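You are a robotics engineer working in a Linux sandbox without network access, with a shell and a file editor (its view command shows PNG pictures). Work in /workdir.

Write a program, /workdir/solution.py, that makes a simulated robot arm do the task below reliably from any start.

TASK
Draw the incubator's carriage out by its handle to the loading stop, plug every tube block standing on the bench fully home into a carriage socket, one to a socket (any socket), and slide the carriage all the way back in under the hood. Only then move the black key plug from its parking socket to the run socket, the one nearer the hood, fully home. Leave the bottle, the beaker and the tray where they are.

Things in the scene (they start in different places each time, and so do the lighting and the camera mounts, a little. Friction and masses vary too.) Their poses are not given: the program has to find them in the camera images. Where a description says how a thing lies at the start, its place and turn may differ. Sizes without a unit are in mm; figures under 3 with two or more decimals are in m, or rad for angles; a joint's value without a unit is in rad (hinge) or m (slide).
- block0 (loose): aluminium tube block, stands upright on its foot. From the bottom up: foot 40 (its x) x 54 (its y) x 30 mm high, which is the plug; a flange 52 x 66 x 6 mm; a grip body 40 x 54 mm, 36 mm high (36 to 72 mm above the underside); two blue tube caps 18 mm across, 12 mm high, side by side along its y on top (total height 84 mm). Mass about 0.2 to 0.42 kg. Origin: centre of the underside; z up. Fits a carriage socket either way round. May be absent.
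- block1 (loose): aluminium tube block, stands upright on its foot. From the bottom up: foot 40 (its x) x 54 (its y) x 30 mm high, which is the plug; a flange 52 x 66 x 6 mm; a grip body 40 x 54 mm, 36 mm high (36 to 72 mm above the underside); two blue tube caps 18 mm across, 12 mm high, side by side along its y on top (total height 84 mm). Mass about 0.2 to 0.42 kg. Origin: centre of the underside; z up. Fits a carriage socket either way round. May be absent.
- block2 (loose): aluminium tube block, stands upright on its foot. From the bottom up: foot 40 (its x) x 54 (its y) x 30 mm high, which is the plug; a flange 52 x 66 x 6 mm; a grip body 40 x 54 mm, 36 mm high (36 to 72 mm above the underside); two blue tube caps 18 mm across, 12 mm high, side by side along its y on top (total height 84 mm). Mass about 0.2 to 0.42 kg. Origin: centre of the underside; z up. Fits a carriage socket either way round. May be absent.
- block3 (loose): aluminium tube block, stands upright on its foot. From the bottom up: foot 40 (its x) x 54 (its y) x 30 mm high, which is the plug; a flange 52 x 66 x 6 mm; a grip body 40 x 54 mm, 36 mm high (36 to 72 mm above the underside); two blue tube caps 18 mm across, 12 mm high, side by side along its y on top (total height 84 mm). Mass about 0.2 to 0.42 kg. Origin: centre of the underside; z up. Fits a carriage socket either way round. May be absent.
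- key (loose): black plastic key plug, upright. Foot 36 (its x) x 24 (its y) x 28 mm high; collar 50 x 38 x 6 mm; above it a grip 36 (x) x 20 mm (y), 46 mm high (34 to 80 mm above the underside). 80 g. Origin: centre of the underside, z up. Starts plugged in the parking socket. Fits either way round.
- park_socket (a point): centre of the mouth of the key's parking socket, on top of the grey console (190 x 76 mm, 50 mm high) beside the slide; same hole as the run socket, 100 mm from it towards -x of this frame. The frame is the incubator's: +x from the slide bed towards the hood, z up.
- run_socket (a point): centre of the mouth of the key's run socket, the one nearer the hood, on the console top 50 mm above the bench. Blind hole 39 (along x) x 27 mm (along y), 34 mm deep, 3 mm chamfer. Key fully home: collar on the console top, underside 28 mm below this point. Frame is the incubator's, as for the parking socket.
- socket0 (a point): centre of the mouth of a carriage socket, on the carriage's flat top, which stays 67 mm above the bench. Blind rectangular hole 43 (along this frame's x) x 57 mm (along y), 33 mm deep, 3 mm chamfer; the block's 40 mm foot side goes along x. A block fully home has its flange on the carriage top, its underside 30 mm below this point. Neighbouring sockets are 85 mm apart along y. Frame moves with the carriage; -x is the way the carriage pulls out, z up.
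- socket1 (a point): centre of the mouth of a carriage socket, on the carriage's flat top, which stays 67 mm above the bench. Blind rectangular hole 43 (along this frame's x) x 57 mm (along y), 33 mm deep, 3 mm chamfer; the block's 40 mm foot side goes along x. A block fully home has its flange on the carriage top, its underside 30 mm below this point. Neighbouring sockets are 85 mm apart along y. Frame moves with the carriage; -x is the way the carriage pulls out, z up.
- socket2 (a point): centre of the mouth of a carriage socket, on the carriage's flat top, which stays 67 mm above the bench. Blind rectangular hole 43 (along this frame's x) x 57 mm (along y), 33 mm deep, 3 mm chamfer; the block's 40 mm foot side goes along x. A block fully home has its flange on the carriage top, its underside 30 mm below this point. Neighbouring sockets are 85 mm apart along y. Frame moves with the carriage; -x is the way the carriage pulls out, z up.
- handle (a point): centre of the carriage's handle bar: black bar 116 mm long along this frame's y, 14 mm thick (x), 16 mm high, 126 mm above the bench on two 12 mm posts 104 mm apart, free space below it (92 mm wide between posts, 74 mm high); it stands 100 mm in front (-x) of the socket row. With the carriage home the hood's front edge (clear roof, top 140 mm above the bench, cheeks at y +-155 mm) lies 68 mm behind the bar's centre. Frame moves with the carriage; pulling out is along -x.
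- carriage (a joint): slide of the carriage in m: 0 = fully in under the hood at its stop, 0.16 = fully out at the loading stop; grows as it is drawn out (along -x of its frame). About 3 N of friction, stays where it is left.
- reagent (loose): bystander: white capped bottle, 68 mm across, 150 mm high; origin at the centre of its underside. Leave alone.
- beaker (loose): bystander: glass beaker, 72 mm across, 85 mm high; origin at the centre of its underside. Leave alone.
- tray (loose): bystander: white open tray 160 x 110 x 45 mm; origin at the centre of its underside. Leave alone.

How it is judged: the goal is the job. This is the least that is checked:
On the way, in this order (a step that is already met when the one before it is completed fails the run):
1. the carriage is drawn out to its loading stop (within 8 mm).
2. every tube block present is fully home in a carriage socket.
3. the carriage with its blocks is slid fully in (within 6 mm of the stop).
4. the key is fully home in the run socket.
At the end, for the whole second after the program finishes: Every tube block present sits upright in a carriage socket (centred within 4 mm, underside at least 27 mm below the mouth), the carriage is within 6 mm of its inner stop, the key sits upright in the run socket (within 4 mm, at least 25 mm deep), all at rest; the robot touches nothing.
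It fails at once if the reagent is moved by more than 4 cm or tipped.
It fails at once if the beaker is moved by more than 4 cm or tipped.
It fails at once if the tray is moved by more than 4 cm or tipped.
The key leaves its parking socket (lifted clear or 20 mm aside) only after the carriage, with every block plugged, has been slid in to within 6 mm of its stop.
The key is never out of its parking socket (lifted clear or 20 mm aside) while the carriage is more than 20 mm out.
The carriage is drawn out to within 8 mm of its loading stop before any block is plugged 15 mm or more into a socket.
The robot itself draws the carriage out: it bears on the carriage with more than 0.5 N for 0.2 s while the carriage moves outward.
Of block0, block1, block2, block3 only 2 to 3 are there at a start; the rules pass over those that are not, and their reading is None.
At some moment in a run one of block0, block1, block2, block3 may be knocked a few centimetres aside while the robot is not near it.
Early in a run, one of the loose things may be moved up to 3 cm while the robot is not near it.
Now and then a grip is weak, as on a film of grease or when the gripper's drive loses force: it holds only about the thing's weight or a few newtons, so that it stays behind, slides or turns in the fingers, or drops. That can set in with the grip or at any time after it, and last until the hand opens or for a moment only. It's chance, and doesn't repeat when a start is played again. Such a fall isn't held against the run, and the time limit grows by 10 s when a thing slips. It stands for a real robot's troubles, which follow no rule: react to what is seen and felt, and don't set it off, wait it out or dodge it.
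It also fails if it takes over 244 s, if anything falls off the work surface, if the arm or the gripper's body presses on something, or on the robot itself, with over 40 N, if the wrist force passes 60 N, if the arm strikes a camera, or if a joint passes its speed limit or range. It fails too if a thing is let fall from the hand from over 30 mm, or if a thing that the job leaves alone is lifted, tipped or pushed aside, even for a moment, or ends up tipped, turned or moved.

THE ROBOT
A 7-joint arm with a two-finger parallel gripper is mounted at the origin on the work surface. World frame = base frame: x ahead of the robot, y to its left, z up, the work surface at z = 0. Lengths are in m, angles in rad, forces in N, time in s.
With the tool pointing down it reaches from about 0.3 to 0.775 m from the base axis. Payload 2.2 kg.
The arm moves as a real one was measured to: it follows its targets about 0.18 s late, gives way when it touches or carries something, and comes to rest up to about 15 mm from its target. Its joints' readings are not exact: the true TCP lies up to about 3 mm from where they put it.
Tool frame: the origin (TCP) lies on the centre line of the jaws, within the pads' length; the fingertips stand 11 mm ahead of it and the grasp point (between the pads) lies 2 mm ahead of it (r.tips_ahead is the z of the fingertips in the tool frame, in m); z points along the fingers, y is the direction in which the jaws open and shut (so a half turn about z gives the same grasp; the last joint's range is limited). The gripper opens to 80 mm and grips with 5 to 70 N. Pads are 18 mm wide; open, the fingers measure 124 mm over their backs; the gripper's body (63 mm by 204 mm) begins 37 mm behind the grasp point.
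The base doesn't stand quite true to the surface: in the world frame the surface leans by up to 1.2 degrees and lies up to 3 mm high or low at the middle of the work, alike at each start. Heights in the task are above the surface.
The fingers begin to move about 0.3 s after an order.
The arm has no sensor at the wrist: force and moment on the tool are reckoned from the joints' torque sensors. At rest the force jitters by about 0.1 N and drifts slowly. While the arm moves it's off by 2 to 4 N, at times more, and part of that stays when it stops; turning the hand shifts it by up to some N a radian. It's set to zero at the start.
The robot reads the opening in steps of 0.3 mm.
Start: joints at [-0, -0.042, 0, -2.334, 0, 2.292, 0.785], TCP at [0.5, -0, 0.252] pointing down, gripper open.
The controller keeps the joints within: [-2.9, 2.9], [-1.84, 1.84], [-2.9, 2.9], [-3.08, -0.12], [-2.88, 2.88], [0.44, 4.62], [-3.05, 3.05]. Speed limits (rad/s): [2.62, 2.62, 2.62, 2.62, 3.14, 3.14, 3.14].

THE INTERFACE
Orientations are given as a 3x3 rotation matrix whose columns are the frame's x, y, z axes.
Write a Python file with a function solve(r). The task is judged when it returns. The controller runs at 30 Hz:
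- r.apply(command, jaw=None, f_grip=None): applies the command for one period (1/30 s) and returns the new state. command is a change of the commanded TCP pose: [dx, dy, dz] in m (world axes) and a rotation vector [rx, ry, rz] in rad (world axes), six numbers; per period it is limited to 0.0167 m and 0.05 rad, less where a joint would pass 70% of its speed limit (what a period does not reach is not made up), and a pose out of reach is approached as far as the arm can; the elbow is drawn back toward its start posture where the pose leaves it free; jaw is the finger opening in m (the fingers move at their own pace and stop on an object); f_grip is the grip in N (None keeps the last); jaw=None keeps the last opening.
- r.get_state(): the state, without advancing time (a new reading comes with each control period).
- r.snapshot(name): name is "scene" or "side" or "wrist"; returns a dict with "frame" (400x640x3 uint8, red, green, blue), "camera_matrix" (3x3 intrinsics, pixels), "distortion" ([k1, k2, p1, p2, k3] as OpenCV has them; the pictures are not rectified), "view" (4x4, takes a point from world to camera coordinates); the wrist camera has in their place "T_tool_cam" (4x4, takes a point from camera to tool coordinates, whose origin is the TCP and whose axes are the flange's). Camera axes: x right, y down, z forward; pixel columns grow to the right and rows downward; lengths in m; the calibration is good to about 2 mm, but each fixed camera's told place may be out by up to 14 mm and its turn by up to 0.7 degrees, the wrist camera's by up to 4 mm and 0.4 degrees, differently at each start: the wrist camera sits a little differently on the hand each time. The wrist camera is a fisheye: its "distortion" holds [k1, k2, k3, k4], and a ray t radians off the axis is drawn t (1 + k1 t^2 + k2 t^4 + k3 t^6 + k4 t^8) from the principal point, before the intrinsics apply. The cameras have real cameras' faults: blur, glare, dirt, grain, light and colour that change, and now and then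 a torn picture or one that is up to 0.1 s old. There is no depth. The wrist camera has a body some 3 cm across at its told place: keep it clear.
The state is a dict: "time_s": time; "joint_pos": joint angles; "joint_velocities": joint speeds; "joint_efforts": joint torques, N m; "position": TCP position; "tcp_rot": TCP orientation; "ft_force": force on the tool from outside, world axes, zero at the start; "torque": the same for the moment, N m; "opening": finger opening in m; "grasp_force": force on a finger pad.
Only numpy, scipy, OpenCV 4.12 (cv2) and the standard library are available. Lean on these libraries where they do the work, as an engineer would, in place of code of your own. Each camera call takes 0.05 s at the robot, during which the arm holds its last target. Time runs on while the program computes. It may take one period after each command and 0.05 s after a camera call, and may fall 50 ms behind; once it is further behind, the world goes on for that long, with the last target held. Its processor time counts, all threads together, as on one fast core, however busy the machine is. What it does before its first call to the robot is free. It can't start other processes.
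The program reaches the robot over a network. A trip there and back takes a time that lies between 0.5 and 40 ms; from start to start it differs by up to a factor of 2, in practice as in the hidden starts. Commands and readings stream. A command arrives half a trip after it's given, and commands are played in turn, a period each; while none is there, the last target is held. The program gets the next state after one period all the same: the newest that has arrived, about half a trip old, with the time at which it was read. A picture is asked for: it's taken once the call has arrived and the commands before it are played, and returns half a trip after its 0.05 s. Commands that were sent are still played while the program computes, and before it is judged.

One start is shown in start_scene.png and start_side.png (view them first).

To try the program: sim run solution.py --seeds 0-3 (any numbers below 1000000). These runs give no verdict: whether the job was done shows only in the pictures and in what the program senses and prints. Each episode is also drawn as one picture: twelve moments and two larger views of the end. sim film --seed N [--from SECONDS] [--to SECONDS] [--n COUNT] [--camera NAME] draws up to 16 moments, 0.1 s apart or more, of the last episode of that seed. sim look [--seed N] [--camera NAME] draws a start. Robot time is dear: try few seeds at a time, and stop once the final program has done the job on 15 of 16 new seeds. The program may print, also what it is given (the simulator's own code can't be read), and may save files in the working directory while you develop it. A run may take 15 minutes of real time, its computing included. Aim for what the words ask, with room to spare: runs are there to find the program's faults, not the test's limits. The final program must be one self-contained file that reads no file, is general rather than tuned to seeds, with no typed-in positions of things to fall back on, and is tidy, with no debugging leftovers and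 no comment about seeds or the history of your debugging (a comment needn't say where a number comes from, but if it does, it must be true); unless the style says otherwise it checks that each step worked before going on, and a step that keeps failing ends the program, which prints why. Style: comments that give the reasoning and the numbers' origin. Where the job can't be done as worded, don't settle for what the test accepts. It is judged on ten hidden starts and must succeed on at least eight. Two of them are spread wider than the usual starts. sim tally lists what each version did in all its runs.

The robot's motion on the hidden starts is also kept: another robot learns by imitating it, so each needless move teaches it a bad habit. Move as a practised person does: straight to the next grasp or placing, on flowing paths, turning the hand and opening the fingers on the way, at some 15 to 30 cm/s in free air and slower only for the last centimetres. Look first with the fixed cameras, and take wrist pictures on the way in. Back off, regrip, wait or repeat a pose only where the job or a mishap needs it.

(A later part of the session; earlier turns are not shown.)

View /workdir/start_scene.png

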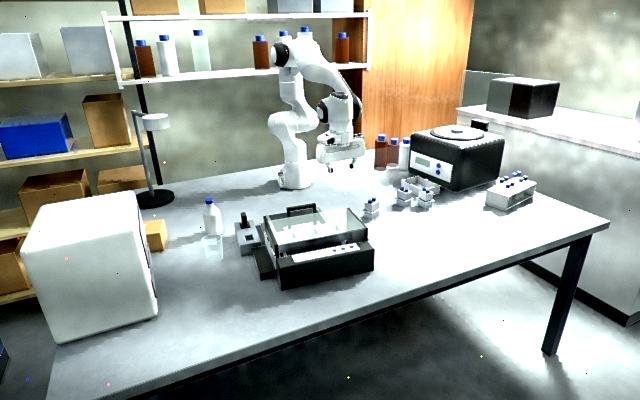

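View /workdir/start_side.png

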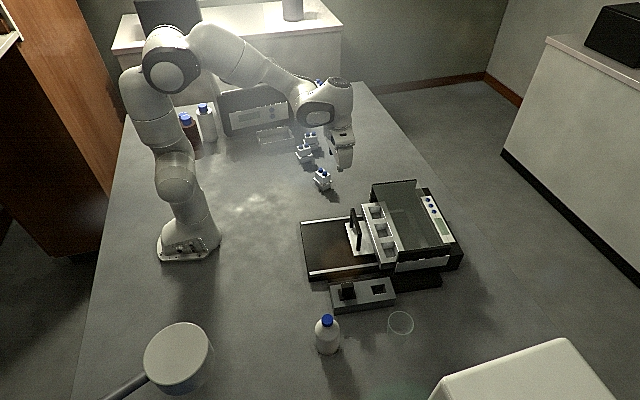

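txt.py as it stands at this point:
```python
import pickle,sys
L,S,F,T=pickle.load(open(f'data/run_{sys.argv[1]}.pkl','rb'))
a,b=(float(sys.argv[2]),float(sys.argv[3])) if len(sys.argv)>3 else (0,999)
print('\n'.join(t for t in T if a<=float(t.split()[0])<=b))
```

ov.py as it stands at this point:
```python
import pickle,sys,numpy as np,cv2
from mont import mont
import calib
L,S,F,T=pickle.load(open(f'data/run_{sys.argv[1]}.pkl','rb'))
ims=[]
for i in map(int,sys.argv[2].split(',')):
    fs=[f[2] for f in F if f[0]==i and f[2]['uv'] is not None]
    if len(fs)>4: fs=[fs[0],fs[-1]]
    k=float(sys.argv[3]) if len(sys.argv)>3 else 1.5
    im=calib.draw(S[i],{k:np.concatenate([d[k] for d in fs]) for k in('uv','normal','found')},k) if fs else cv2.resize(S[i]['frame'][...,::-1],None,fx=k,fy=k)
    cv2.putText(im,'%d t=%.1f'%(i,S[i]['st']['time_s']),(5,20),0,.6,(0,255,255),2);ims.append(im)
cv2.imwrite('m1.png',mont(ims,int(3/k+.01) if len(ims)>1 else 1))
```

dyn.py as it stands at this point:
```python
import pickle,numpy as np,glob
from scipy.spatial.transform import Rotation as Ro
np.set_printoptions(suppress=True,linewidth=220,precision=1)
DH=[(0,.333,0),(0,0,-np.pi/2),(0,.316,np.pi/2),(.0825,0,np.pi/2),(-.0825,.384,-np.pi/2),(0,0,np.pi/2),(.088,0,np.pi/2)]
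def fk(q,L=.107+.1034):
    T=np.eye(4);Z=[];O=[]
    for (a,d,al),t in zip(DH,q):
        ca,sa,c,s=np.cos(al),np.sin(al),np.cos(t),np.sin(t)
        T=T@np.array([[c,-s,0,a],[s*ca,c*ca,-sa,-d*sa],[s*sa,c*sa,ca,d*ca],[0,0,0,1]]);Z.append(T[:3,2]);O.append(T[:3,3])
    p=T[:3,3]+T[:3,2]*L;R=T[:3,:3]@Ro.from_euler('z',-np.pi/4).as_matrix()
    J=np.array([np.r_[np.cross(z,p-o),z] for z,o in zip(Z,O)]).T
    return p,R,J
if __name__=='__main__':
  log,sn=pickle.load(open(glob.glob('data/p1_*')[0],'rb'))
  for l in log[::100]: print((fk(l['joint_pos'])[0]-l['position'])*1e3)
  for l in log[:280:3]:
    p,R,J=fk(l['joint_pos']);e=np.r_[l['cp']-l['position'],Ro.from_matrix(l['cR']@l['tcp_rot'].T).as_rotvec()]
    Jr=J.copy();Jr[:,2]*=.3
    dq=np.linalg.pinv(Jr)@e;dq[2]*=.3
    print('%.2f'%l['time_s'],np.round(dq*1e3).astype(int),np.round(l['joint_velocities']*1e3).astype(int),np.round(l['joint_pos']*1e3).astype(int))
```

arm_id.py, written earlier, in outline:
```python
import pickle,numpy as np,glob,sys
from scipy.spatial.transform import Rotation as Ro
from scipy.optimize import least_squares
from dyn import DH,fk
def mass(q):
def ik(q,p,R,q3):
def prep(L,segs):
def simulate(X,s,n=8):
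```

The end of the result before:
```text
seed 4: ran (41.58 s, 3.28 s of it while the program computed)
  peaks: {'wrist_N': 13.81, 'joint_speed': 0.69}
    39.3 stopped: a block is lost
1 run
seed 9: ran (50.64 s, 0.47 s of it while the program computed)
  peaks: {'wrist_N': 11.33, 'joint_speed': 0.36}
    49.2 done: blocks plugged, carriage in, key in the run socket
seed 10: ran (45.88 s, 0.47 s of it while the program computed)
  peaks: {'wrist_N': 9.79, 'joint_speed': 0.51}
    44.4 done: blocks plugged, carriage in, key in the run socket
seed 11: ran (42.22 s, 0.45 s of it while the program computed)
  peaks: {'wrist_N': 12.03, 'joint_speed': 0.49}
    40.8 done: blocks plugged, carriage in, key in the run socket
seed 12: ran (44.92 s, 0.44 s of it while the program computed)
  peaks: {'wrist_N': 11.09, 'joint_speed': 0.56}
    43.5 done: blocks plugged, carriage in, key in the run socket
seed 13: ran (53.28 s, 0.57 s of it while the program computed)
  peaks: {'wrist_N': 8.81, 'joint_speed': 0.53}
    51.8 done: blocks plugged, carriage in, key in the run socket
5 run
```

```bash
cd /workdir; python3 txt.py 4 13.5 40 | grep -v "inc\[" | cut -c1-170 | head -70; for s in 9 10 11 12 13; do echo == $s; python3 txt.py $s | grep -E "choose|seen short|slid|seen False|key grasp|spot|PRINT" | cut -c1-110; done
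```

```text
 13.53 lowered short 28.7 off [ 1.6  2.2 28.7 13.1 -6.5  5.6] force [-2.3  3.4 10.3] err [ 1.3  2.1 32.7 12.2 -8.   5.8]
 13.53   held[10] [83 68] 0.82 dx [-0.1 -0.6 -0.3 -0.5 13.6 -1.5] at [ 3.2  0.2 56.9] grip 50.0
 13.53 seen short 29.2 off [  2.4   2.4  29.2  11.7 -21.7   7.6]
 13.53 travel top 25 rise 25 across [-1. -2.  0. -9. 21. -7.] up 0.75 wait 0.15 span 0.80 sink 0.30 down 0.75
 14.79   held[11] [93 75] 0.81 dx [-0.  -0.1  0.1 -0.   4.2 -2.2] at [ 3.4  0.1 56.9] grip 50.0
 15.09 hover seen True change [ 2.1 -0.6  0.3  0.3  4.4 -1.8]
 16.23 lowered short 0.3 off [ 0.7 -0.6  0.3  2.4 -4.1 -3.7] force [-0.5  1.6 -0.5] err [ 0.4 -0.7  4.3  2.  -4.4 -3.6]
 16.23   held[12] [77 58] 0.75 dx [ 0.3 -0.2 -0.5  1.5  1.7 -2.6] at [ 3.8 -0.1 56.4] grip 50.0
 16.23 seen short 0.9 off [ 1.3 -1.1  0.9  3.3 -5.3 -1.4]
 16.66 choose cost 3.30 blk [-185.  482.    0.] lean 0.03 of 1 grasp 2 socket 2
 16.66 travel top 54 rise 20 across [  42.  569.  -13.  -35.  -12. -119.] up 0.75 wait 0.30 span 3.45 sink 2.15 down 1.73
 19.56   stand[13] at [-180.  491.   -0.] [133  96] 0.72 dx [  0.7  -2.5   0.    0.1   0.1 -61.6  -5.1] v 235
 20.73   stand[14] at [-181.  494.    0.] [129  84] 0.65 dx [-1.8  5.7  0.9 -0.3  1.  -6.6  1.2] v 29
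 20.79   stand[14] at [-172.  489.   -0.] [130  93] 0.72 dx [  7.2   4.5   1.2  -0.5   0.8 259.4  12.1] v 29
 20.79 hover seen True change [ -0.2  -5.8   1.3   0.3  -0.9 -19.5]
 21.96 closed 53.8 force 49.9 err [ 0.1 -0.5  0.2  1.1  1.  -6.8]
 21.96 travel top 90 rise 90 across [ -25. -403.    9.   -0.    1.  154.] up 0.75 wait 0.15 span 2.44 sink 1.50 down 1.22
 23.96   held[15] [92 67] 0.73 dx [-1.4  0.1 -3.3  1.3 12.  -2. ] at [-0.9  0.  56.9] grip 49.9
 24.89   held[16] [90 69] 0.77 dx [ 0.6 -0.  -0.4  1.8  2.6 -0.9] at [-0.1 -0.1 56.5] grip 49.9
 24.93 hover seen True change [ 1.2 -0.3  1.5 -0.1  2.2 -1.3]
 26.02 lowered short -0.3 off [-0.1  1.3 -0.3  9.5 -0.2 -7. ] force [-0.9  3.   2. ] err [-0.   0.9  3.6  9.5 -1.4 -6.9]
 26.02   held[17] [74 63] 0.85 dx [ 0.9  0.  -0.6  2.  12.1 -3.7] at [ 1.5 -0.2 55.9] grip 49.9
 26.02 seen short 0.1 off [  1.8   0.9   0.1  11.  -12.6  -3.7]
 26.46 spot [-273. -148.    0.] across 29
 26.46 spot [-292. -148.    0.] across 21
 26.46 travel top 97 rise 97 across [-179. -213.    4.   -8.  -13.    2.] up 0.76 wait 0.20 span 1.68 sink 1.15 down 0.84
 28.56   stand[21] at [-239. -153.   47.] [75 43] 0.57 dx [-0.1  0.1 -0.7 10.5 52.4  1.1 -1.2] v 12
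 28.56   stand[21] at [-228. -150.   21.] [52 30] 0.58 dx [-0.1  0.  -0.2  1.4  6.2 -3.7 -0.4] v 12
 28.56   stand[21] at [-253. -155.   58.] [81 35] 0.43 dx [ -0.    1.2   0.6 -28.4  -1.9 -24.5  -1.7] v 12
 28.56   stand[21] at [-173.  -91.   84.] [37 12] 0.32 dx [  0.1   0.1   2.2 -17.   13.1   3.5  -1.8] v 12
 28.56   stand[21] at [-166.  -99.   91.] [38 20] 0.53 dx [ 0.  -0.4  4.7 53.2  1.5 -8.7 -3.3] v 12
 28.56   stand[21] at [-225. -143.   53.] [39 18] 0.46 dx [-0.3 -0.1 -0.2  1.7 -5.7  8.2  0.4] v 12
 28.56   stand[21] at [-170. -114.   21.] [21 17] 0.57 dx [-0.1 -0.5 -0.5 -8.4 -9.7 16.4  1.4] v 12
 28.56   stand[21] at [-235.  -86.   37.] [127  60] 0.47 dx [ 0.2  0.7  1.9 31.9 69.6 -6.3 -1.3] v 12
 28.56   stand[21] at [-174.  -85.   99.] [44 23] 0.52 dx [  0.4   0.3   0.3  26.2 -18.7 -30.3  -0.6] v 12
 28.56   stand[21] at [-176. -120.   27.] [27 16] 0.53 dx [ -0.5   0.   -0.3 -10.8  12.5  18.2   1.6] v 12
 28.56   stand[21] at [-233. -111.   26.] [102  49] 0.48 dx [ 0.9 -0.2 -0.2  7.1 78.  -2.   2.9] v 12
 28.56   stand[21] at [-137.  -69.   27.] [29 11] 0.37 dx [ 0.1  0.2 -1.1  5.6 28.4 17.8  0.7] v 12
 28.56   stand[21] at [-138.  -77.   73.] [83 32] 0.39 dx [ -0.6  -0.2  -2.9   4.3 -10.4  -6.9   2.8] v 12
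 28.56   stand[21] at [-172. -101.  106.] [44 23] 0.52 dx [-0.6 -0.1  4.6 32.1 -1.  -4.4 -1.8] v 12
 28.56   stand[21] at [-234.  -21.   99.] [110  70] 0.64 dx [  0.1  -1.   -4.8  10.  107.   23.9   3.8] v 12
 28.56   stand[21] at [-200.  -90.   69.] [28 15] 0.50 dx [ 0.   0.7  0.6 11.2 -7.1 24.  -2.3] v 12
 28.56   stand[21] at [-203.  -92.   84.] [31 17] 0.55 dx [  0.1   0.5   0.   16.2 -17.1  10.2  -1.4] v 12
 28.56   stand[21] at [-203.  -98.   76.] [34 23] 0.68 dx [  0.3   0.    2.5  -6.7 -16.2   3.5  -2.8] v 12
 28.56   stand[21] at [-204.  -98.   91.] [35 21] 0.60 dx [  0.8  -0.    0.1 -38.3 -13.5  33.8  -2.3] v 12
 28.56   stand[21] at [-223. -150.   53.] [72 41] 0.57 dx [  0.1   0.   -0.4  14.6   0.5 -11.   -0.7] v 12
 28.56   stand[21] at [-204.  -85.   99.] [42 30] 0.71 dx [  0.    0.1   1.2  25.7 -38.6   1.5  -1.3] v 12
 28.56   stand[21] at [-263. -101.    0.] [104  51] 0.49 dx [  1.5  -0.1   0.   14.1 -15.8  -9.7   4.3] v 12
 28.56   stand[21] at [-191. -105.  106.] [44 27] 0.61 dx [ -1.4   0.1  -0.6   8.8 -16.9 -54.4   4.3] v 12
 28.56   stand[21] at [-204.  -49.   65.] [28 13] 0.43 dx [ -0.6   0.2  -1.3 -24.2 -36.  -11.8   2.3] v 12
 28.56   stand[21] at [-247.  -87.    0.] [114  50] 0.44 dx [ -0.5   0.1   0.7 -37.8   7.3 -49.6  -1.1] v 12
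 28.56   stand[21] at [-176. -101.   47.] [103  50] 0.49 dx [ -0.1  -0.    3.2 -17.6  -7.5   3.   -2. ] v 12
 28.56   stand[21] at [-209. -118.   76.] [36 18] 0.50 dx [ 0.3  0.1 -0.5 -0.5 37.4 36.7 -0.8] v 12
 28.56   stand[21] at [-269.  -93.    0.] [109  44] 0.40 dx [ -0.1   0.8  -0.2  20.9   1.3 -16.1   1.9] v 12
 28.56   stand[21] at [-188. -118.   94.] [75 38] 0.51 dx [  0.8   0.2   1.   10.9 -41.3  13.1  -3.4] v 12
 28.56 choose cost 5.93 blk [-205.  -85.   99.] lean 1.70 of 1 grasp 2 socket 1
 28.56 stand up from [-205.  -85.   99.] axis [-99.   3. -13.] to [-365. -165.    0.]
 28.56 travel top 0 rise -46 across [  46.   59.   -1. -126. -910.   -8.] up 0.75 wait 0.00 span 1.34 sink 0.75 down 0.75
 30.81   stand[22] at [-205.  -85.   99.] [41 30] 0.73 dx [-0.3 -0.5 -0.2  2.4 -2.3  0.2 -0.6] v 8
 32.38   stand[23] at [-205.  -84.   99.] [49 27] 0.55 dx [ 1.5 -0.2  5.7 -6.8 12.1  3.7 16.3] v 23
 32.38 hover seen False change [0. 0. 0. 0. 0. 0.]
 32.48   stand[24] at [-205.  -84.   99.] [73 30] 0.41 dx [-0.1 -0.4 -0.4  6.1 -3.5  1.2  1. ] v 17
 32.48 hover seen False change [0. 0. 0. 0. 0. 0.]
 32.58   stand[25] at [-205.  -84.   99.] [71 25] 0.35 dx [-0.1 -0.4  0.2  3.9 -0.6  1.3  1.3] v 31
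 32.58 hover seen False change [0. 0. 0. 0. 0. 0.]
 32.58 travel top 58 rise 58 across [-13.   3.  -0. 127. 906. -44.] up 0.75 wait 0.20 span 1.38 sink 0.95 down 0.75
 34.38 travel top 0 rise -0 across [  27.  -41.    1.   -0.    0. 1549.] up 0.75 wait 0.00 span 2.23 sink 1.25 down 1.12
 36.84 travel top 0 rise -0 across [  42.   26.   -0.    1.    1. 1558.] up 0.75 wait 0.00 span 2.25 sink 1.25 down 1.12
 39.31   stand[28] at [-247. -144.   21.] [103  67] 0.65 dx [ 0.6 -0.5 -2.8  7.9 59.2 11.1  0. ] v 11
 39.31   stand[28] at [-269.  -89.   52.] [117  48] 0.41 dx [ -0.3   0.3  -0.    5.3 -29.   -3.7   1.2] v 11
== 9
  5.66 slid 158.3 of 159.2 felt True behind 4.9 open 14.0
  6.08 choose cost 3.41 blk [-224.  291.   -1.] lean 0.00 of 3 grasp 2 socket 0
 14.14 seen short -0.1 off [ 0.6  0.3 -0.1  6.3 -6.4  0.8]
 14.57 choose cost 2.30 blk [-143.  384.   -0.] lean 0.00 of 2 grasp 2 socket 1
 23.26 seen short -0.8 off [ 0.1  1.  -0.8  7.  -4.4 -2.8]
 23.69 choose cost 3.43 blk [-108.  551.    1.] lean 0.00 of 1 grasp 2 socket 2
 33.38 seen short 26.9 off [  1.1   1.5  26.9  11.7 -21.5  -3.6]
 35.64 seen short -1.3 off [-1.2  0.4 -1.3  4.1  2.2 -3.3]
 41.67 slid -159.8 of 159.2 felt True behind 4.3 open 14.0
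 42.09 key grasp 3 bottles [array([-411., -351.])]
 47.92 seen short 1.3 off [ -0.7  -2.1   1.3 -13.8   2.3   1. ]
 49.18 PRINT done: blocks plugged, carriage in, key in the run socket
== 10
  5.34 slid 134.1 of 134.8 felt True behind 4.2 open 14.0
  5.78 choose cost 2.61 blk [-177.  204.   -1.] lean 0.00 of 3 grasp 2 socket 0
 12.98 seen short -0.2 off [ 1.1  1.2 -0.2  7.3 -6.1 -1.7]
 13.43 choose cost 3.19 blk [-174.  398.   -0.] lean 0.00 of 2 grasp 2 socket 1
 22.33 seen short -0.1 off [ 1.2 -1.6 -0.1 -0.4 -0.2 -2.6]
 22.77 choose cost 3.50 blk [-323.  382.    1.] lean 0.00 of 1 grasp 2 socket 2
 30.77 seen short 0.6 off [  1.5   1.4   0.6  12.5 -13.    0.3]
 36.78 slid -159.5 of 158.7 felt True behind 4.8 open 14.0
 37.22 key grasp 3 bottles [array([-342., -347.])]
 43.06 seen short 0.5 off [-0.7 -0.7  0.5 -1.7  2.3  4.2]
 44.37 PRINT done: blocks plugged, carriage in, key in the run socket
== 11
  5.17 slid 104.5 of 103.8 felt True behind 4.3 open 14.0
  5.60 choose cost 4.20 blk [-358.  485.    1.] lean 0.00 of 2 grasp 2 socket 0
 14.77 seen short 28.4 off [  2.4   1.6  28.4   7.  -18.6  -1.3]
 17.00 seen short -0.5 off [  1.1  -0.7  -0.5   3.6 -10.1   1.5]
 17.43 choose cost 3.78 blk [-245.  520.    0.] lean 0.00 of 1 grasp 2 socket 2
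 27.20 seen short -0.5 off [-0.8  0.5 -0.5  7.5  5.9 -0.2]
 33.23 slid -158.7 of 157.7 felt True behind 4.5 open 14.0
 33.67 key grasp 3 bottles [array([-296., -307.])]
 39.47 seen short 1.1 off [-0.5 -2.   1.1  1.4 -0.6  2. ]
 40.77 PRINT done: blocks plugged, carriage in, key in the run socket
== 12
  5.16 slid 107.2 of 106.3 felt True behind 4.3 open 14.0
  5.59 choose cost 2.49 blk [-158.  184.   -1.] lean 0.00 of 3 grasp 2 socket 0
 12.16 seen short -1.9 off [-2.5 -0.9 -1.9 -0.8 13.  -1.3]
 12.59 choose cost 2.82 blk [-85. 313.  -1.] lean 0.00 of 2 grasp 0 socket 1
 20.52 seen short 0.5 off [0.1 1.4 0.5 3.1 2.  6.5]
 20.96 choose cost 3.12 blk [-358.  469.    1.] lean 0.00 of 1 grasp 0 socket 2
 30.02 seen short 0.9 off [ 0.3  1.9  0.9  4.9 -0.1 -4.2]
 35.93 slid -157.9 of 157.7 felt True behind 4.4 open 14.0
 36.37 key grasp 1 bottles [array([-381., -281.])]
 42.22 seen short 0.3 off [ 0.3 -0.4  0.3 -4.  -2.7 -5.4]
 43.48 PRINT done: blocks plugged, carriage in, key in the run socket
== 13
  5.47 slid 107.8 of 105.9 felt True behind 4.2 open 14.0
  5.91 choose cost 3.00 blk [-280.  261.   -0.] lean 0.00 of 3 grasp 2 socket 0
 13.63 seen short 0.2 off [ 0.1  0.   0.2  2.5 16.1 -3.3]
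 14.07 choose cost 4.40 blk [-360.  350.    0.] lean 0.00 of 2 grasp 2 socket 1
 22.83 seen short -0.4 off [-0.4  1.2 -0.4  0.7 18.5  1. ]
 23.27 choose cost 5.12 blk [-124.  392.    1.] lean 0.00 of 1 grasp 2 socket 2
 31.37 seen short -1.0 off [ -1.3   1.7  -1.   11.3   3.4 -11. ]
 37.43 slid -160.6 of 159.7 felt True behind 4.1 open 14.0
 37.87 key grasp 3 bottles [array([-358., -366.])]
 43.87 seen short 3.3 off [ 0.3 -2.5  3.3 -8.1 -1.3 -0.3]
 44.46 seen short 3.2 off [  0.2  -2.6   3.2 -10.6  -1.3  -1.5]
 45.06 seen short 3.1 off [  0.1  -2.7   3.1 -13.8  -1.5  -2.3]
 47.19 seen short 2.6 off [ -0.2  -2.    2.6 -13.2  -0.6   2.4]
 47.79 seen short 2.7 off [ -0.3  -2.3   2.7 -18.   -0.7   1.9]
 48.39 seen short 2.6 off [ -0.3  -2.5   2.6 -22.   -0.8   1.3]
 50.52 seen short 1.8 off [-0.4 -2.1  1.8 -9.  -1.1 -0.6]
 51.83 PRINT done: blocks plugged, carriage in, key in the run socket
```

```bash
cd /workdir; cat > entry.py <<'E'
import pickle,numpy as np,re,sys
np.set_printoptions(suppress=True,precision=1,linewidth=200)
for s in sys.argv[1:]:
    L,S,F,T=pickle.load(open(f'data/run_{s}.pkl','rb'));t=np.array([l['time_s'] for l in L])
    for k,x in enumerate(T):
        if 'lowered' in x:
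            h=[y for y in T[:k] if 'hover' in y][-1];t0=float(h.split()[0]);t1=float(x.split()[0])
            W=[l for l in L if t0<=l['time_s']<=t1];z0=W[-1]['ref'][2]+.004+.030
            i=min(range(len(W)),key=lambda i:abs(W[i]['position'][2]-z0-.002));l=W[i]
            lag=max(w['position'][2]-w['exp'][2] for w in W if w['exp'][2]>z0-.018) if W[0]['exp'][2]>z0 else 0
            print(s,'%.1f'%t1,'hover',(W[0]['position']-W[0]['exp'][:3])*1e3,'entry',(l['position']-l['exp'][:3])*1e3,'q3v %.3f'%l['joint_velocities'][2],'lag %.1f'%(lag*1e3),h[h.index('['):][:22],[y for y in T[k:] if 'seen short' in y][0][12:])
E
python3 entry.py 3 4 5 6 7 8 9 10 11 12 13; python3 trk.py 11 9 18; python3 ov.py 13 $(python3 txt.py 13 40 44 | grep held | sed 's/.*held\[\([0-9]*\).*/\1/' | uniq | paste -sd,) 1.5
```

View /workdir/m2.png

View /workdir/m1.png

```text
3 12.7 hover [-0.4 -0.2  0.8] entry [-0.2  0.8 -0.7] q3v 0.007 lag 0.8 [-1.  -0.7 -1.5 -0.7 1 short -0.1 off [  1.4   0.2  -0.1   3.4 -10.4  -4.2]
3 20.8 hover [-0.9  0.6  0.3] entry [-1.3  0.2 -1.5] q3v 0.025 lag 0.3 [ 0.6 -0.2 -0.3 -0.2 1 short -0.2 off [  0.7   1.4  -0.2  11.  -14.3  -4.2]
3 33.3 hover [-0.3  2.6 -0.2] entry [-0.1  0.5 -0.9] q3v -0.005 lag 0.7 [ 0.1 -1.2 -0.  -9.6 - short 1.3 off [ -0.8  -2.    1.3 -10.1   2.5   2.3]
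4 13.5 hover [-0.   0.2 -0.2] entry [-0.   0.2 -0.2] q3v 0.037 lag 0.0 [-1.1 -2.7 -1.1 -0.3   short 29.2 off [  2.4   2.4  29.2  11.7 -21.7   7.6]
4 16.2 hover [0.4 0.7 0.2] entry [-1.4  1.  -0.7] q3v 0.042 lag 4.6 [ 2.1 -0.6  0.3  0.3   short 0.9 off [ 1.3 -1.1  0.9  3.3 -5.3 -1.4]
4 26.0 hover [-0.8  2.  -0.3] entry [-0.7  1.1 -0.8] q3v 0.013 lag -0.1 [ 1.2 -0.3  1.5 -0.1   short 0.1 off [  1.8   0.9   0.1  11.  -12.6  -3.7]
5 14.5 hover [-0.7  2.7 -0.7] entry [-0.4  1.1 -1. ] q3v 0.047 lag -0.4 [-0.  -0.8 -2.3  0.8 - short -0.0 off [-0.7  1.4 -0.   8.5 -0.9 -7.1]
5 23.2 hover [-0.5  0.1 -0.1] entry [-1.   0.8 -1.4] q3v 0.002 lag 3.7 [ 0.4  0.   0.5  1.3 - short -0.5 off [ 0.5  0.  -0.5  1.1 -5.1 -4.8]
5 35.6 hover [-1.3  1.1 -0.2] entry [-1.5  0.1 -1. ] q3v 0.016 lag 0.5 [-0.3 -1.6  0.6  7.9   short 1.5 off [-0.  -3.1  1.5 -5.7 -2.9 -1.6]
6 13.6 hover [-0.3  1.  -0.2] entry [-1.4  0.4 -0.7] q3v 0.083 lag 4.9 [ 0.2 -1.1 -2.7  2.6   short -0.9 off [ 0.4  1.5 -0.9  0.6 14.5  1.3]
6 23.5 hover [-0.7  1.   0. ] entry [-1.4  0.8 -0.9] q3v 0.054 lag 4.5 [ 2.1 -0.4  0.2 -3.    short -0.7 off [ 0.8 -0.6 -0.7  3.6  1.4 -3.3]
6 36.0 hover [-0.6  1.6 -0.5] entry [-1.5 -0.2 -0.9] q3v 0.007 lag 4.0 [-0.3 -1.3 -0.8  6.9   short 0.3 off [ 0.1 -0.2  0.3 -1.8 -1.8 -1.2]
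7 12.8 hover [-0.2  2.3 -0.7] entry [-0.8  1.1 -0.9] q3v 0.052 lag 3.4 [ 0.  -2.  -0.4  0.9   short 0.6 off [ 1.3  1.4  0.6 13.6 -8.5 -9.3]
7 22.3 hover [-1.4  0.4 -0.2] entry [-1.4 -0.4 -0.9] q3v -0.041 lag 4.6 [ 2.7 -2.1  1.2 -2.1   short -1.0 off [ 0.2 -0.4 -1.  -5.7 -2.8 -3.8]
7 34.8 hover [-0.8  1.5 -0.1] entry [-1.3  0.1 -0.9] q3v 0.017 lag 0.7 [ 0.3 -2.   0.8  8.7 - short -0.0 off [ 0.  -0.5 -0.  -4.6 -1.4 -5.2]
8 12.6 hover [-0.  -0.4  0.1] entry [-0.3  3.4 -1. ] q3v 0.001 lag 3.9 [-3.3 -2.8 -0.9 -4.1 1 short -0.4 off [  1.6  -1.1  -0.4   3.9 -15.6  -4.1]
8 22.3 hover [-0.9  2.2 -0. ] entry [-1.4  0.6 -0.9] q3v 0.063 lag -0.0 [ 0.3 -0.1  1.1  1.7   short -0.4 off [ 1.   0.9 -0.4  8.3 -5.8 -5.3]
8 31.6 hover [0.2 1.5 0.2] entry [-1.1 -2.  -0.5] q3v 0.073 lag 4.1 [ 0.5 -1.3 -0.7  0.9   short -0.0 off [ 1.8  1.  -0.  -1.1 -9.9  1.6]
8 44.0 hover [-0.9  1.5 -0.2] entry [-1.2  0.2 -0.8] q3v 0.020 lag 0.6 [ 0.6 -1.   0.4 12.5   short 0.1 off [ 0.1 -1.   0.1 -6.4 -1.1 -4.1]
9 14.1 hover [-0.1  0.7  0.4] entry [ 0.1  0.5 -0.7] q3v 0.054 lag 0.4 [-0.9 -1.2 -2.  -1.6   short -0.1 off [ 0.6  0.3 -0.1  6.3 -6.4  0.8]
9 23.3 hover [-0.3 -0.2  0.2] entry [ 0.2  1.  -0.9] q3v 0.034 lag 0.3 [ 0.2 -0.8  0.2 -0.  - short -0.8 off [ 0.1  1.  -0.8  7.  -4.4 -2.8]
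9 33.4 hover [-0.6 -0.3 -0.3] entry [-0.   1.3 -0.1] q3v 0.000 lag 2.8 [-0.1 -0.4  0.5 -1.6 - short 26.9 off [  1.1   1.5  26.9  11.7 -21.5  -3.6]
9 35.6 hover [0.2 0.6 0.9] entry [-1.  -1.6 -0.6] q3v 0.018 lag 1.0 [  0.1  -0.3  -0.2  -0 short -1.3 off [-1.2  0.4 -1.3  4.1  2.2 -3.3]
9 47.9 hover [0.4 3.1 0. ] entry [ 0.  -0.6 -0.8] q3v -0.011 lag 1.6 [  0.   -1.3   0.4 -11 short 1.3 off [ -0.7  -2.1   1.3 -13.8   2.3   1. ]
10 13.0 hover [-0.4  0.4  0.2] entry [-0.5 -0.7 -1. ] q3v 0.043 lag 0.4 [-0.5 -0.4 -1.7  2.3   short -0.2 off [ 1.1  1.2 -0.2  7.3 -6.1 -1.7]
10 22.3 hover [-0.5  0.1  0.3] entry [ 0.  -0.7 -0.9] q3v 0.002 lag 4.0 [ 0.6 -0.8  0.7 -0.7 - short -0.1 off [ 1.2 -1.6 -0.1 -0.4 -0.2 -2.6]
10 30.8 hover [-0.3  0.2 -0.2] entry [-0.4  0.9 -0.9] q3v 0.061 lag 2.4 [-0.6 -0.  -0.2  1.  2 short 0.6 off [  1.5   1.4   0.6  12.5 -13.    0.3]
10 43.1 hover [0.2 2.8 0.1] entry [-0.5  0.1 -1.1] q3v -0.007 lag 1.7 [ -0.2  -1.8  -0.6 -13 short 0.5 off [-0.7 -0.7  0.5 -1.7  2.3  4.2]
11 14.8 hover [-0.1  0.6 -0.1] entry [-0.1  0.6 -0.1] q3v 0.062 lag 0.0 [-3.8  1.7 -1.5  1.4 2 short 28.4 off [  2.4   1.6  28.4   7.  -18.6  -1.3]
11 17.0 hover [-0.4 -1.7  0.6] entry [-1.1  2.3 -0.8] q3v 0.046 lag 4.5 [ 1.2 -0.7  0.8  0.4   short -0.5 off [  1.1  -0.7  -0.5   3.6 -10.1   1.5]
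11 27.2 hover [0.3 0.6 0.6] entry [ 0.1  0.8 -0.9] q3v 0.022 lag 0.8 [-0.2 -0.3  1.8 -1.3 - short -0.5 off [-0.8  0.5 -0.5  7.5  5.9 -0.2]
11 39.5 hover [0.4 2.3 0.5] entry [-0.3  1.3 -1.1] q3v -0.006 lag 0.8 [-0.2 -1.  -1.5 -0.5   short 1.1 off [-0.5 -2.   1.1  1.4 -0.6  2. ]
12 12.2 hover [-0.8 -1.8  0.3] entry [-0.7  2.7 -1.1] q3v 0.001 lag 11.6 [ 0.3 -2.3 -2.   0.2   short -1.9 off [-2.5 -0.9 -1.9 -0.8 13.  -1.3]
12 20.5 hover [ 0.2  4.  -0.6] entry [-1.6 -1.7 -0.7] q3v 0.055 lag 3.9 [ 1.4 -0.7  0.2  2.7   short 0.5 off [0.1 1.4 0.5 3.1 2.  6.5]
12 30.0 hover [-0.3  1.1 -0.3] entry [-0.8  0.8 -0.6] q3v 0.061 lag -0.1 [ 1.3 -0.4  0.1 -2.2   short 0.9 off [ 0.3  1.9  0.9  4.9 -0.1 -4.2]
12 42.2 hover [-0.4  1.7 -0.1] entry [-1.   0.5 -0.8] q3v 0.017 lag 0.7 [-0.4 -1.3 -0.2 11.5   short 0.3 off [ 0.3 -0.4  0.3 -4.  -2.7 -5.4]
13 13.6 hover [0.7 3.1 0.3] entry [-1.1  0.3 -1.3] q3v 0.068 lag 3.8 [-0.3 -0.  -1.1  1.2   short 0.2 off [ 0.1  0.   0.2  2.5 16.1 -3.3]
13 22.8 hover [-0.3  1.5 -0.2] entry [-1.   0.5 -0.9] q3v 0.041 lag 4.8 [ 0.3 -0.6  1.   0.3 - short -0.4 off [-0.4  1.2 -0.4  0.7 18.5  1. ]
13 31.4 hover [-1.   4.8 -0.1] entry [-0.2 -1.9 -1.1] q3v 0.093 lag -0.1 [-1.3 -1.9 -0.1  0.1 - short -1.0 off [ -1.3   1.7  -1.   11.3   3.4 -11. ]
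13 43.9 hover [-0.5  1.5  0.1] entry [-0.8  1.  -1.1] q3v 0.002 lag 1.5 [ 0.1 -0.1  2.4 -1.5   short 3.3 off [ 0.3 -2.5  3.3 -8.1 -1.3 -0.3]
13 44.5 hover [-0.5  1.5  0.1] entry [-0.8  1.  -1.1] q3v 0.002 lag 1.5 [ 0.1 -0.1  2.4 -1.5   short 3.2 off [  0.2  -2.6   3.2 -10.6  -1.3  -1.5]
13 45.1 hover [-0.5  1.5  0.1] entry [-0.8  1.  -1.1] q3v 0.002 lag 1.5 [ 0.1 -0.1  2.4 -1.5   short 3.1 off [  0.1  -2.7   3.1 -13.8  -1.5  -2.3]
13 47.2 hover [-1.  -0.5 -0.5] entry [ 0.1  1.5 -0.5] q3v -0.011 lag 0.4 [ -0.1  -1.2   2.6 -15 short 2.6 off [ -0.2  -2.    2.6 -13.2  -0.6   2.4]
13 47.8 hover [-1.  -0.5 -0.5] entry [ 0.2  1.7 -0.9] q3v -0.012 lag 0.4 [ -0.1  -1.2   2.6 -15 short 2.7 off [ -0.3  -2.3   2.7 -18.   -0.7   1.9]
13 48.4 hover [-1.  -0.5 -0.5] entry [ 0.2  1.7 -0.9] q3v -0.012 lag 0.4 [ -0.1  -1.2   2.6 -15 short 2.6 off [ -0.3  -2.5   2.6 -22.   -0.8   1.3]
13 50.5 hover [-1.5 -0.7 -0.3] entry [ 1.1  2.2 -0.5] q3v -0.025 lag 4.5 [  0.1  -1.2   2.8 -17 short 1.8 off [-0.4 -2.1  1.8 -9.  -1.1 -0.6]
```

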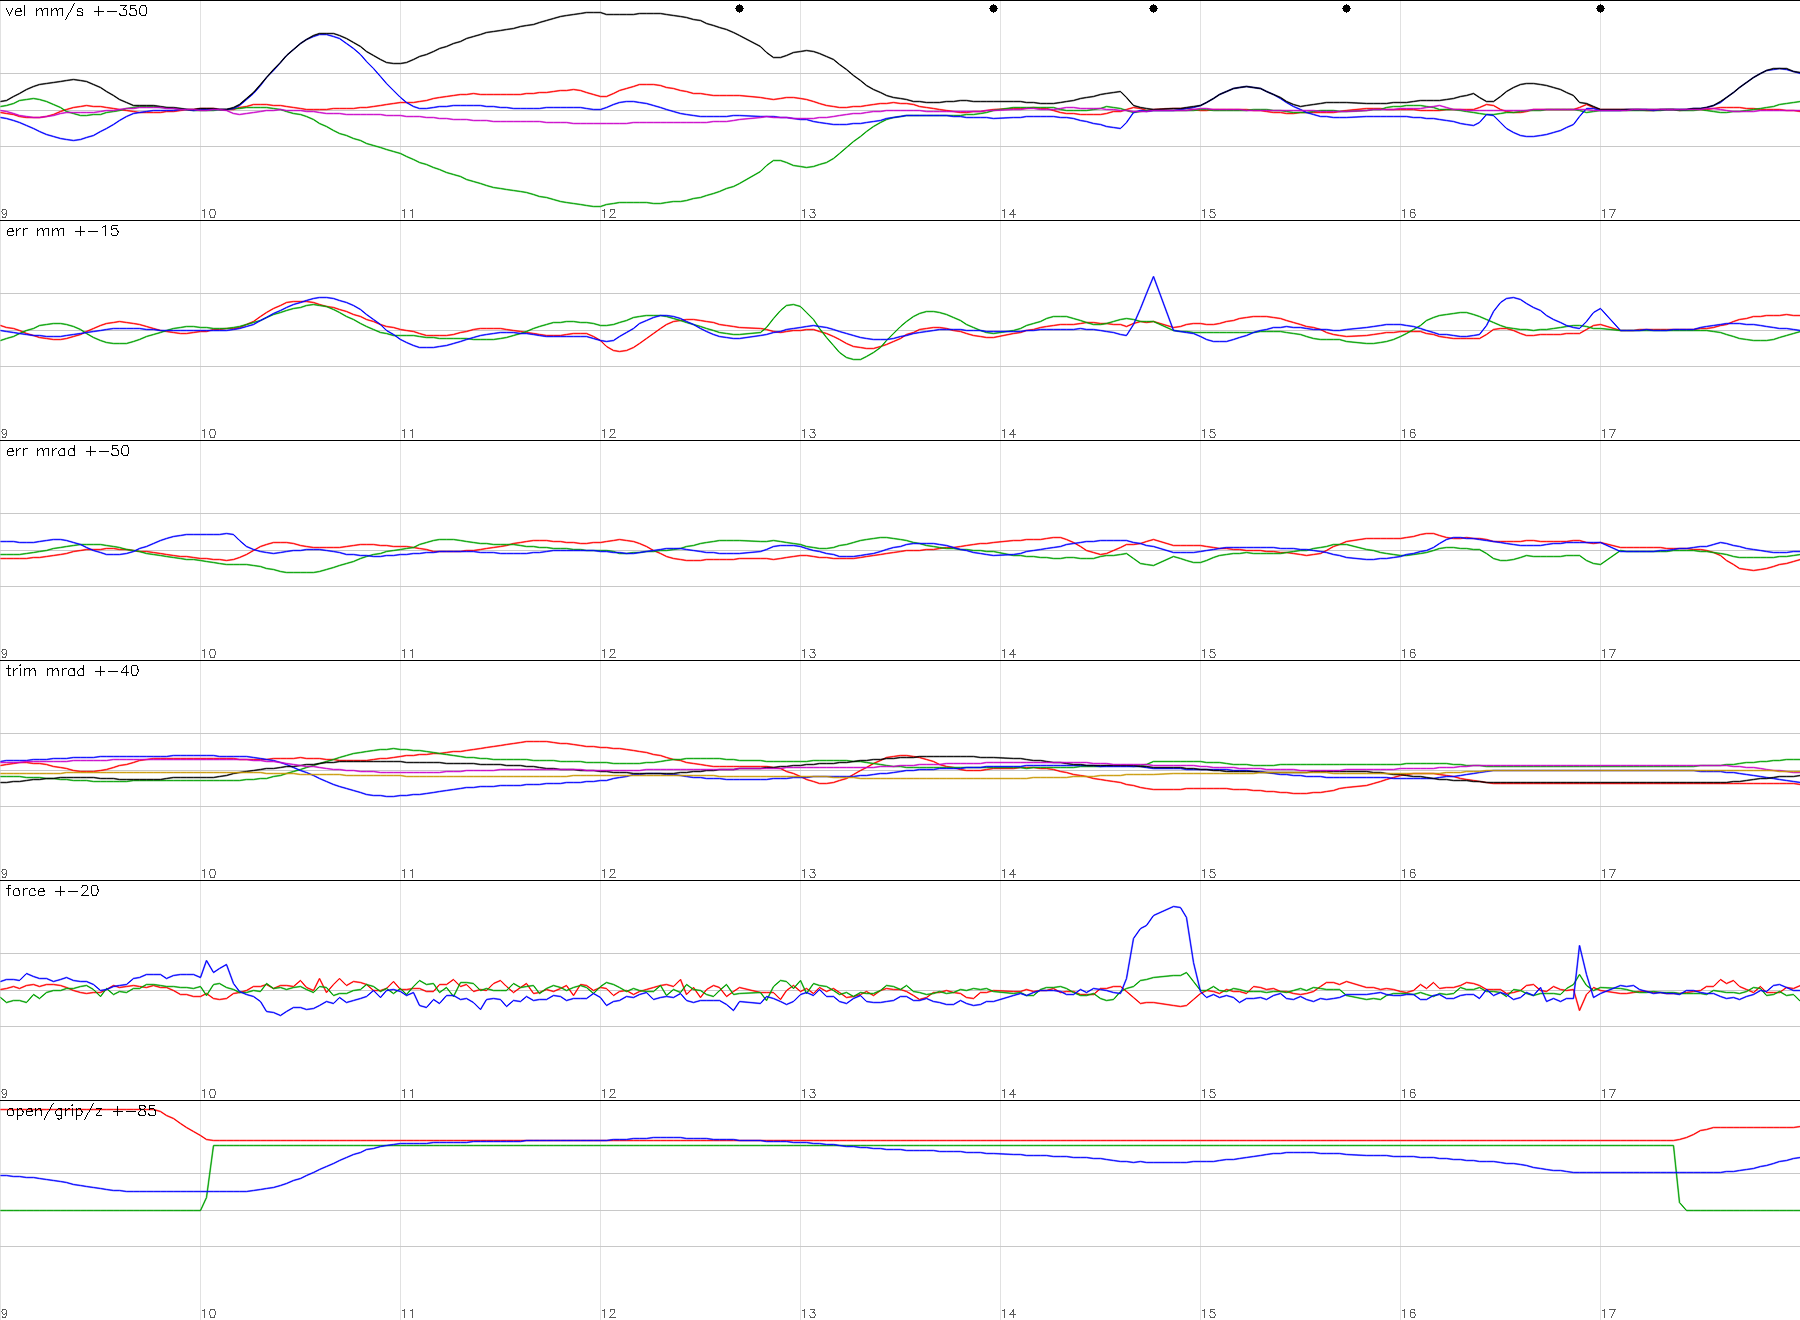

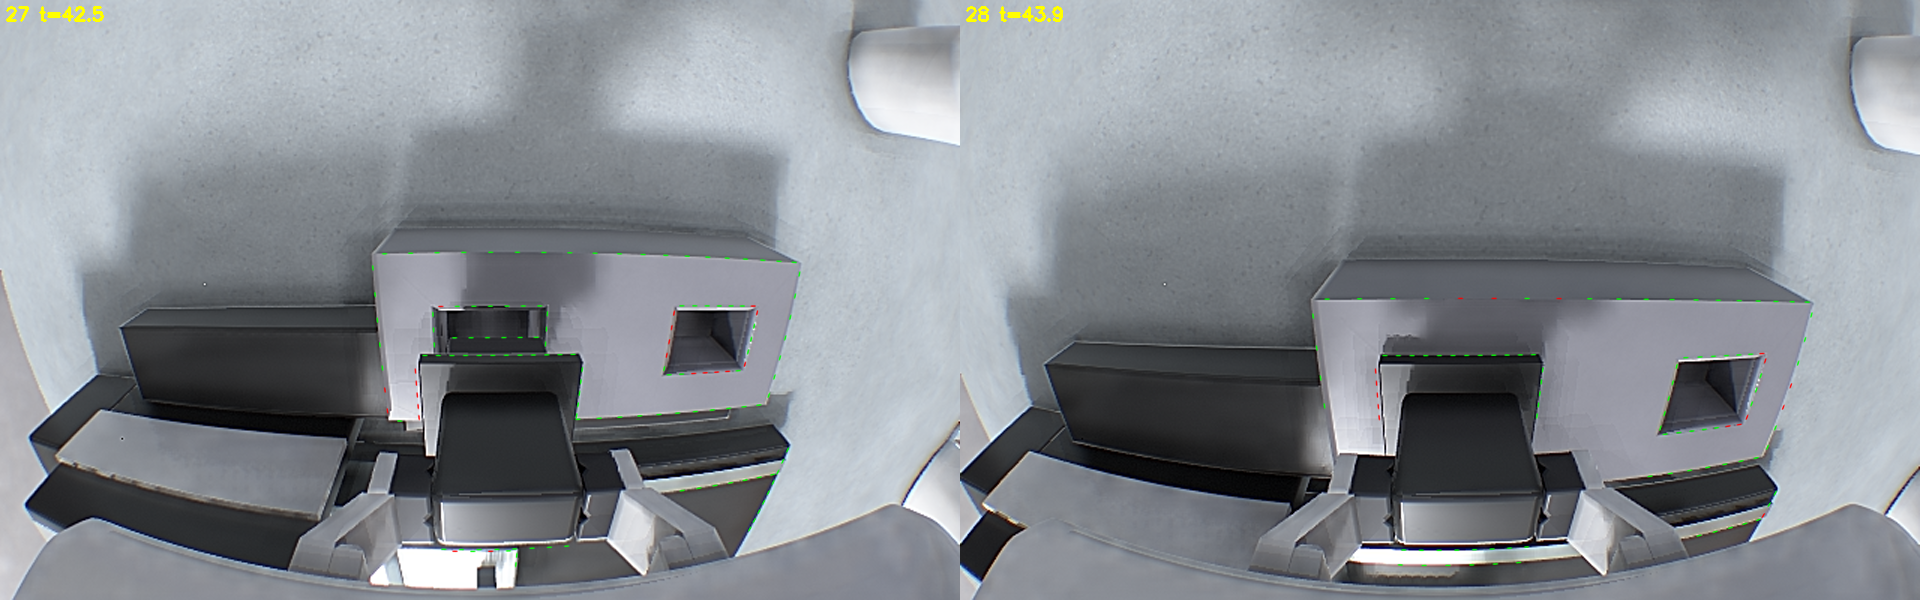

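```bash
cd /workdir; cat > nul.py <<'E'
import pickle,numpy as np
from dyn import fk
np.set_printoptions(suppress=True,precision=3,linewidth=200)
Q0=np.array([0,-.042,0,-2.334,0,2.292,.785]);A=[];b=[];Y=[]
for s in (9,10,11,12):
    L=pickle.load(open(f'data/run_{s}.pkl','rb'))[0]
    for k,l in enumerate(L[8:],8):
        q=L[k-6]['joint_pos'];J=fk(l['joint_pos'],.2082)[2];n=np.linalg.svd(J)[2][-1];n*=np.sign(n[2]);v=l['joint_velocities']
        A.append(n*(Q0-q));b.append(n@v);Y.append(np.r_[v[2],(np.linalg.pinv(J)@J@v)[2],Q0[2]-q[2]])
A=np.array(A);b=np.array(b);x=np.linalg.lstsq(A,b,rcond=None)[0];print(x,b.std(),(A@x-b).std())
Y=np.array(Y);x=np.linalg.lstsq(Y[:,1:],Y[:,0],rcond=None)[0];print(x,Y[:,0].std(),(Y[:,1:]@x-Y[:,0]).std())
for l in L[300:460:5]: print('%.1f'%l['time_s'],l['joint_pos'][[0,1,2,4,6]],l['joint_velocities'][[0,2,4,6]],'%.1f'%((l['position']-l['exp'][:3])[1]*1e3))
E
python3 nul.py
```

```text
[ 0.01  -0.837  0.706 -5.841  1.282  4.281 -0.007] 0.0535963111778086 0.024541979185356083
[0.933 0.288] 0.07878196195257928 0.015306877801141783
10.9 [-0.333  0.209 -0.022 -0.024 -2.591] [-0.008  0.001 -0.    -0.035] -1.9
11.2 [-0.333  0.219 -0.022 -0.024 -2.593] [-0.001 -0.    -0.001 -0.004] -1.9
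11.3 [-0.333  0.227 -0.022 -0.024 -2.593] [ 0.     0.003  0.003 -0.001] -1.5
11.5 [-0.331  0.24  -0.021 -0.024 -2.593] [ 0.021 -0.001  0.    -0.001] 0.8
11.7 [-0.328  0.259 -0.021 -0.024 -2.593] [ 0.001  0.002 -0.001 -0.   ] 3.3
11.8 [-0.328  0.271 -0.023 -0.024 -2.593] [-0.001 -0.006 -0.003 -0.001] 1.9
12.0 [-0.328  0.28  -0.024 -0.025 -2.593] [ 0.001 -0.022 -0.006  0.   ] 1.5
12.2 [-0.328  0.328 -0.029 -0.026 -2.593] [ 0.001 -0.02  -0.009  0.001] -0.0
12.4 [-0.327  0.35  -0.029 -0.026 -2.593] [-0.001 -0.001 -0.001 -0.   ] -0.4
12.6 [-0.327  0.337 -0.029 -0.026 -2.593] [ 0.003 -0.001 -0.003  0.001] -0.4
12.7 [-0.327  0.321 -0.029 -0.026 -2.593] [ 0.    -0.004 -0.001 -0.002] -1.1
12.9 [-0.327  0.306 -0.029 -0.026 -2.593] [-0.    -0.     0.     0.001] -0.5
13.1 [-0.327  0.273 -0.029 -0.026 -2.593] [ 0.    -0.002 -0.002 -0.   ] -0.6
13.2 [-0.325  0.232 -0.027 -0.027 -2.593] [ 0.03   0.031 -0.011  0.011] -0.5
13.4 [-0.315  0.214 -0.019 -0.031 -2.586] [ 0.086  0.072 -0.038  0.067] 0.4
13.6 [-0.294  0.213 -0.003 -0.039 -2.571] [ 0.156  0.118 -0.059  0.104] 1.3
13.7 [-0.262  0.213  0.02  -0.049 -2.552] [ 0.225  0.16  -0.063  0.13 ] 1.6
13.9 [-0.219  0.218  0.048 -0.059 -2.531] [ 0.285  0.182 -0.056  0.132] 1.1
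14.1 [-0.165  0.239  0.079 -0.071 -2.506] [ 0.349  0.183 -0.092  0.166] 0.1
14.2 [-0.103  0.272  0.107 -0.087 -2.479] [ 0.39   0.161 -0.103  0.162] -0.0
14.4 [-0.038  0.315  0.131 -0.104 -2.456] [ 0.387  0.123 -0.098  0.121] 0.1
14.6 [ 0.025  0.367  0.147 -0.12  -2.44 ] [ 0.36   0.067 -0.09   0.075] -0.3
14.8 [ 0.102  0.446  0.154 -0.138 -2.429] [ 0.264  0.    -0.05   0.047] -1.7
15.0 [ 0.141  0.497  0.155 -0.149 -2.427] [ 0.225  0.    -0.054 -0.001] -3.4
15.1 [ 0.173  0.542  0.155 -0.154 -2.426] [ 0.151  0.001 -0.014  0.016] 1.5
15.3 [ 0.193  0.568  0.148 -0.155 -2.425] [ 0.086 -0.075 -0.001  0.002] 2.5
15.5 [ 0.203  0.579  0.134 -0.155 -2.425] [ 0.043 -0.074 -0.001 -0.001] -0.9
15.7 [ 0.213  0.589  0.121 -0.155 -2.425] [ 0.047 -0.044  0.    -0.002] -2.4
15.9 [ 0.22   0.595  0.115 -0.155 -2.425] [ 0.037 -0.032 -0.003  0.003] -1.4
16.0 [ 0.223  0.606  0.113 -0.155 -2.431] [ 0.002 -0.004  0.001 -0.102] -1.1
16.2 [ 0.225  0.633  0.108 -0.155 -2.441] [ 0.067 -0.094 -0.    -0.002] -2.0
16.4 [ 0.239  0.664  0.092 -0.155 -2.441] [ 0.074 -0.07   0.006  0.001] -2.2
```

```bash
cd /workdir; cat > j3.py <<'E'
import pickle,numpy as np
from dyn import fk,Ro
from arm_id import mass
from scipy.signal import savgol_filter
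np.set_printoptions(suppress=True,precision=3,linewidth=200)
KQ=np.diag([40,30,50,25,35,25,10.]);KX=np.diag([335]*3+[15.5]*3);DX=np.diag([34]*3+[2.1]*3)
rows={j:[] for j in range(7)}
for s in (3,5,6,7,9,10,11,12,13):
    L=pickle.load(open(f'data/run_{s}.pkl','rb'))[0];t=np.array([l['time_s'] for l in L]);V=np.array([l['joint_velocities'] for l in L]);A=np.gradient(savgol_filter(V,7,2,axis=0),t,axis=0)
    for k in range(10,len(L)-4):
        l=L[k]
        if t[k+3]-t[k-6]>.31 or l['opening']<.06 and l['grasp_force']>1 or l['touch']: continue
        c=[np.r_[L[k-i]['cmd'][:3,3]-l['position'],Ro.from_matrix(L[k-i]['cmd'][:3,:3]@l['tcp_rot'].T).as_rotvec()] for i in(2,3)]
        e=.7*c[0]+.3*c[1];q=l['joint_pos'];J=fk(q,.2082)[2];n=np.linalg.svd(J)[2][-1];v=V[k]
        tau=KQ@np.linalg.pinv(J)@e+J.T@KX@e-J.T@DX@J@v-(mass(q)*.85+.05*np.eye(7))@A[k];u=KQ@n
        if abs(v[0])>.02 and abs(v[2])>.02:
            a,b=u[2],-u[0];sc=np.hypot(a,b);a/=sc;b/=sc
            if a<0:a,b=-a,-b
            rows[0].append([a*np.sign(v[0]),b*np.sign(v[2]),a*v[0],b*v[2],1,a*tau[0]+b*tau[2]])
        for j in(1,3,4,5,6):
            if abs(v[j])>.02 and (j!=4 or abs(n[4])<.1): rows[j].append([np.sign(v[j]),v[j],1,tau[j]])
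for j,r in rows.items():
    if r: r=np.array(r);x=np.linalg.lstsq(r[:,:-1],r[:,-1],rcond=None)[0];print(j+1,len(r),x,(r[:,:-1]@x-r[:,-1]).std())
E
OPENBLAS_NUM_THREADS=1 python3 j3.py
```

```text
1 2087 [ 0.426  0.254  2.76   4.302 -0.178] 0.5181477629642347
2 3626 [ 0.853  4.997 -0.173] 0.26956362327711625
4 2498 [ 1.533  4.168 -0.041] 0.3751670644913399
5 309 [0.955 4.171 0.042] 0.13124298525479852
6 3244 [ 0.457  3.488 -0.006] 0.24475747023710984
7 2616 [ 0.531  1.318 -0.157] 0.0850377090131363
```

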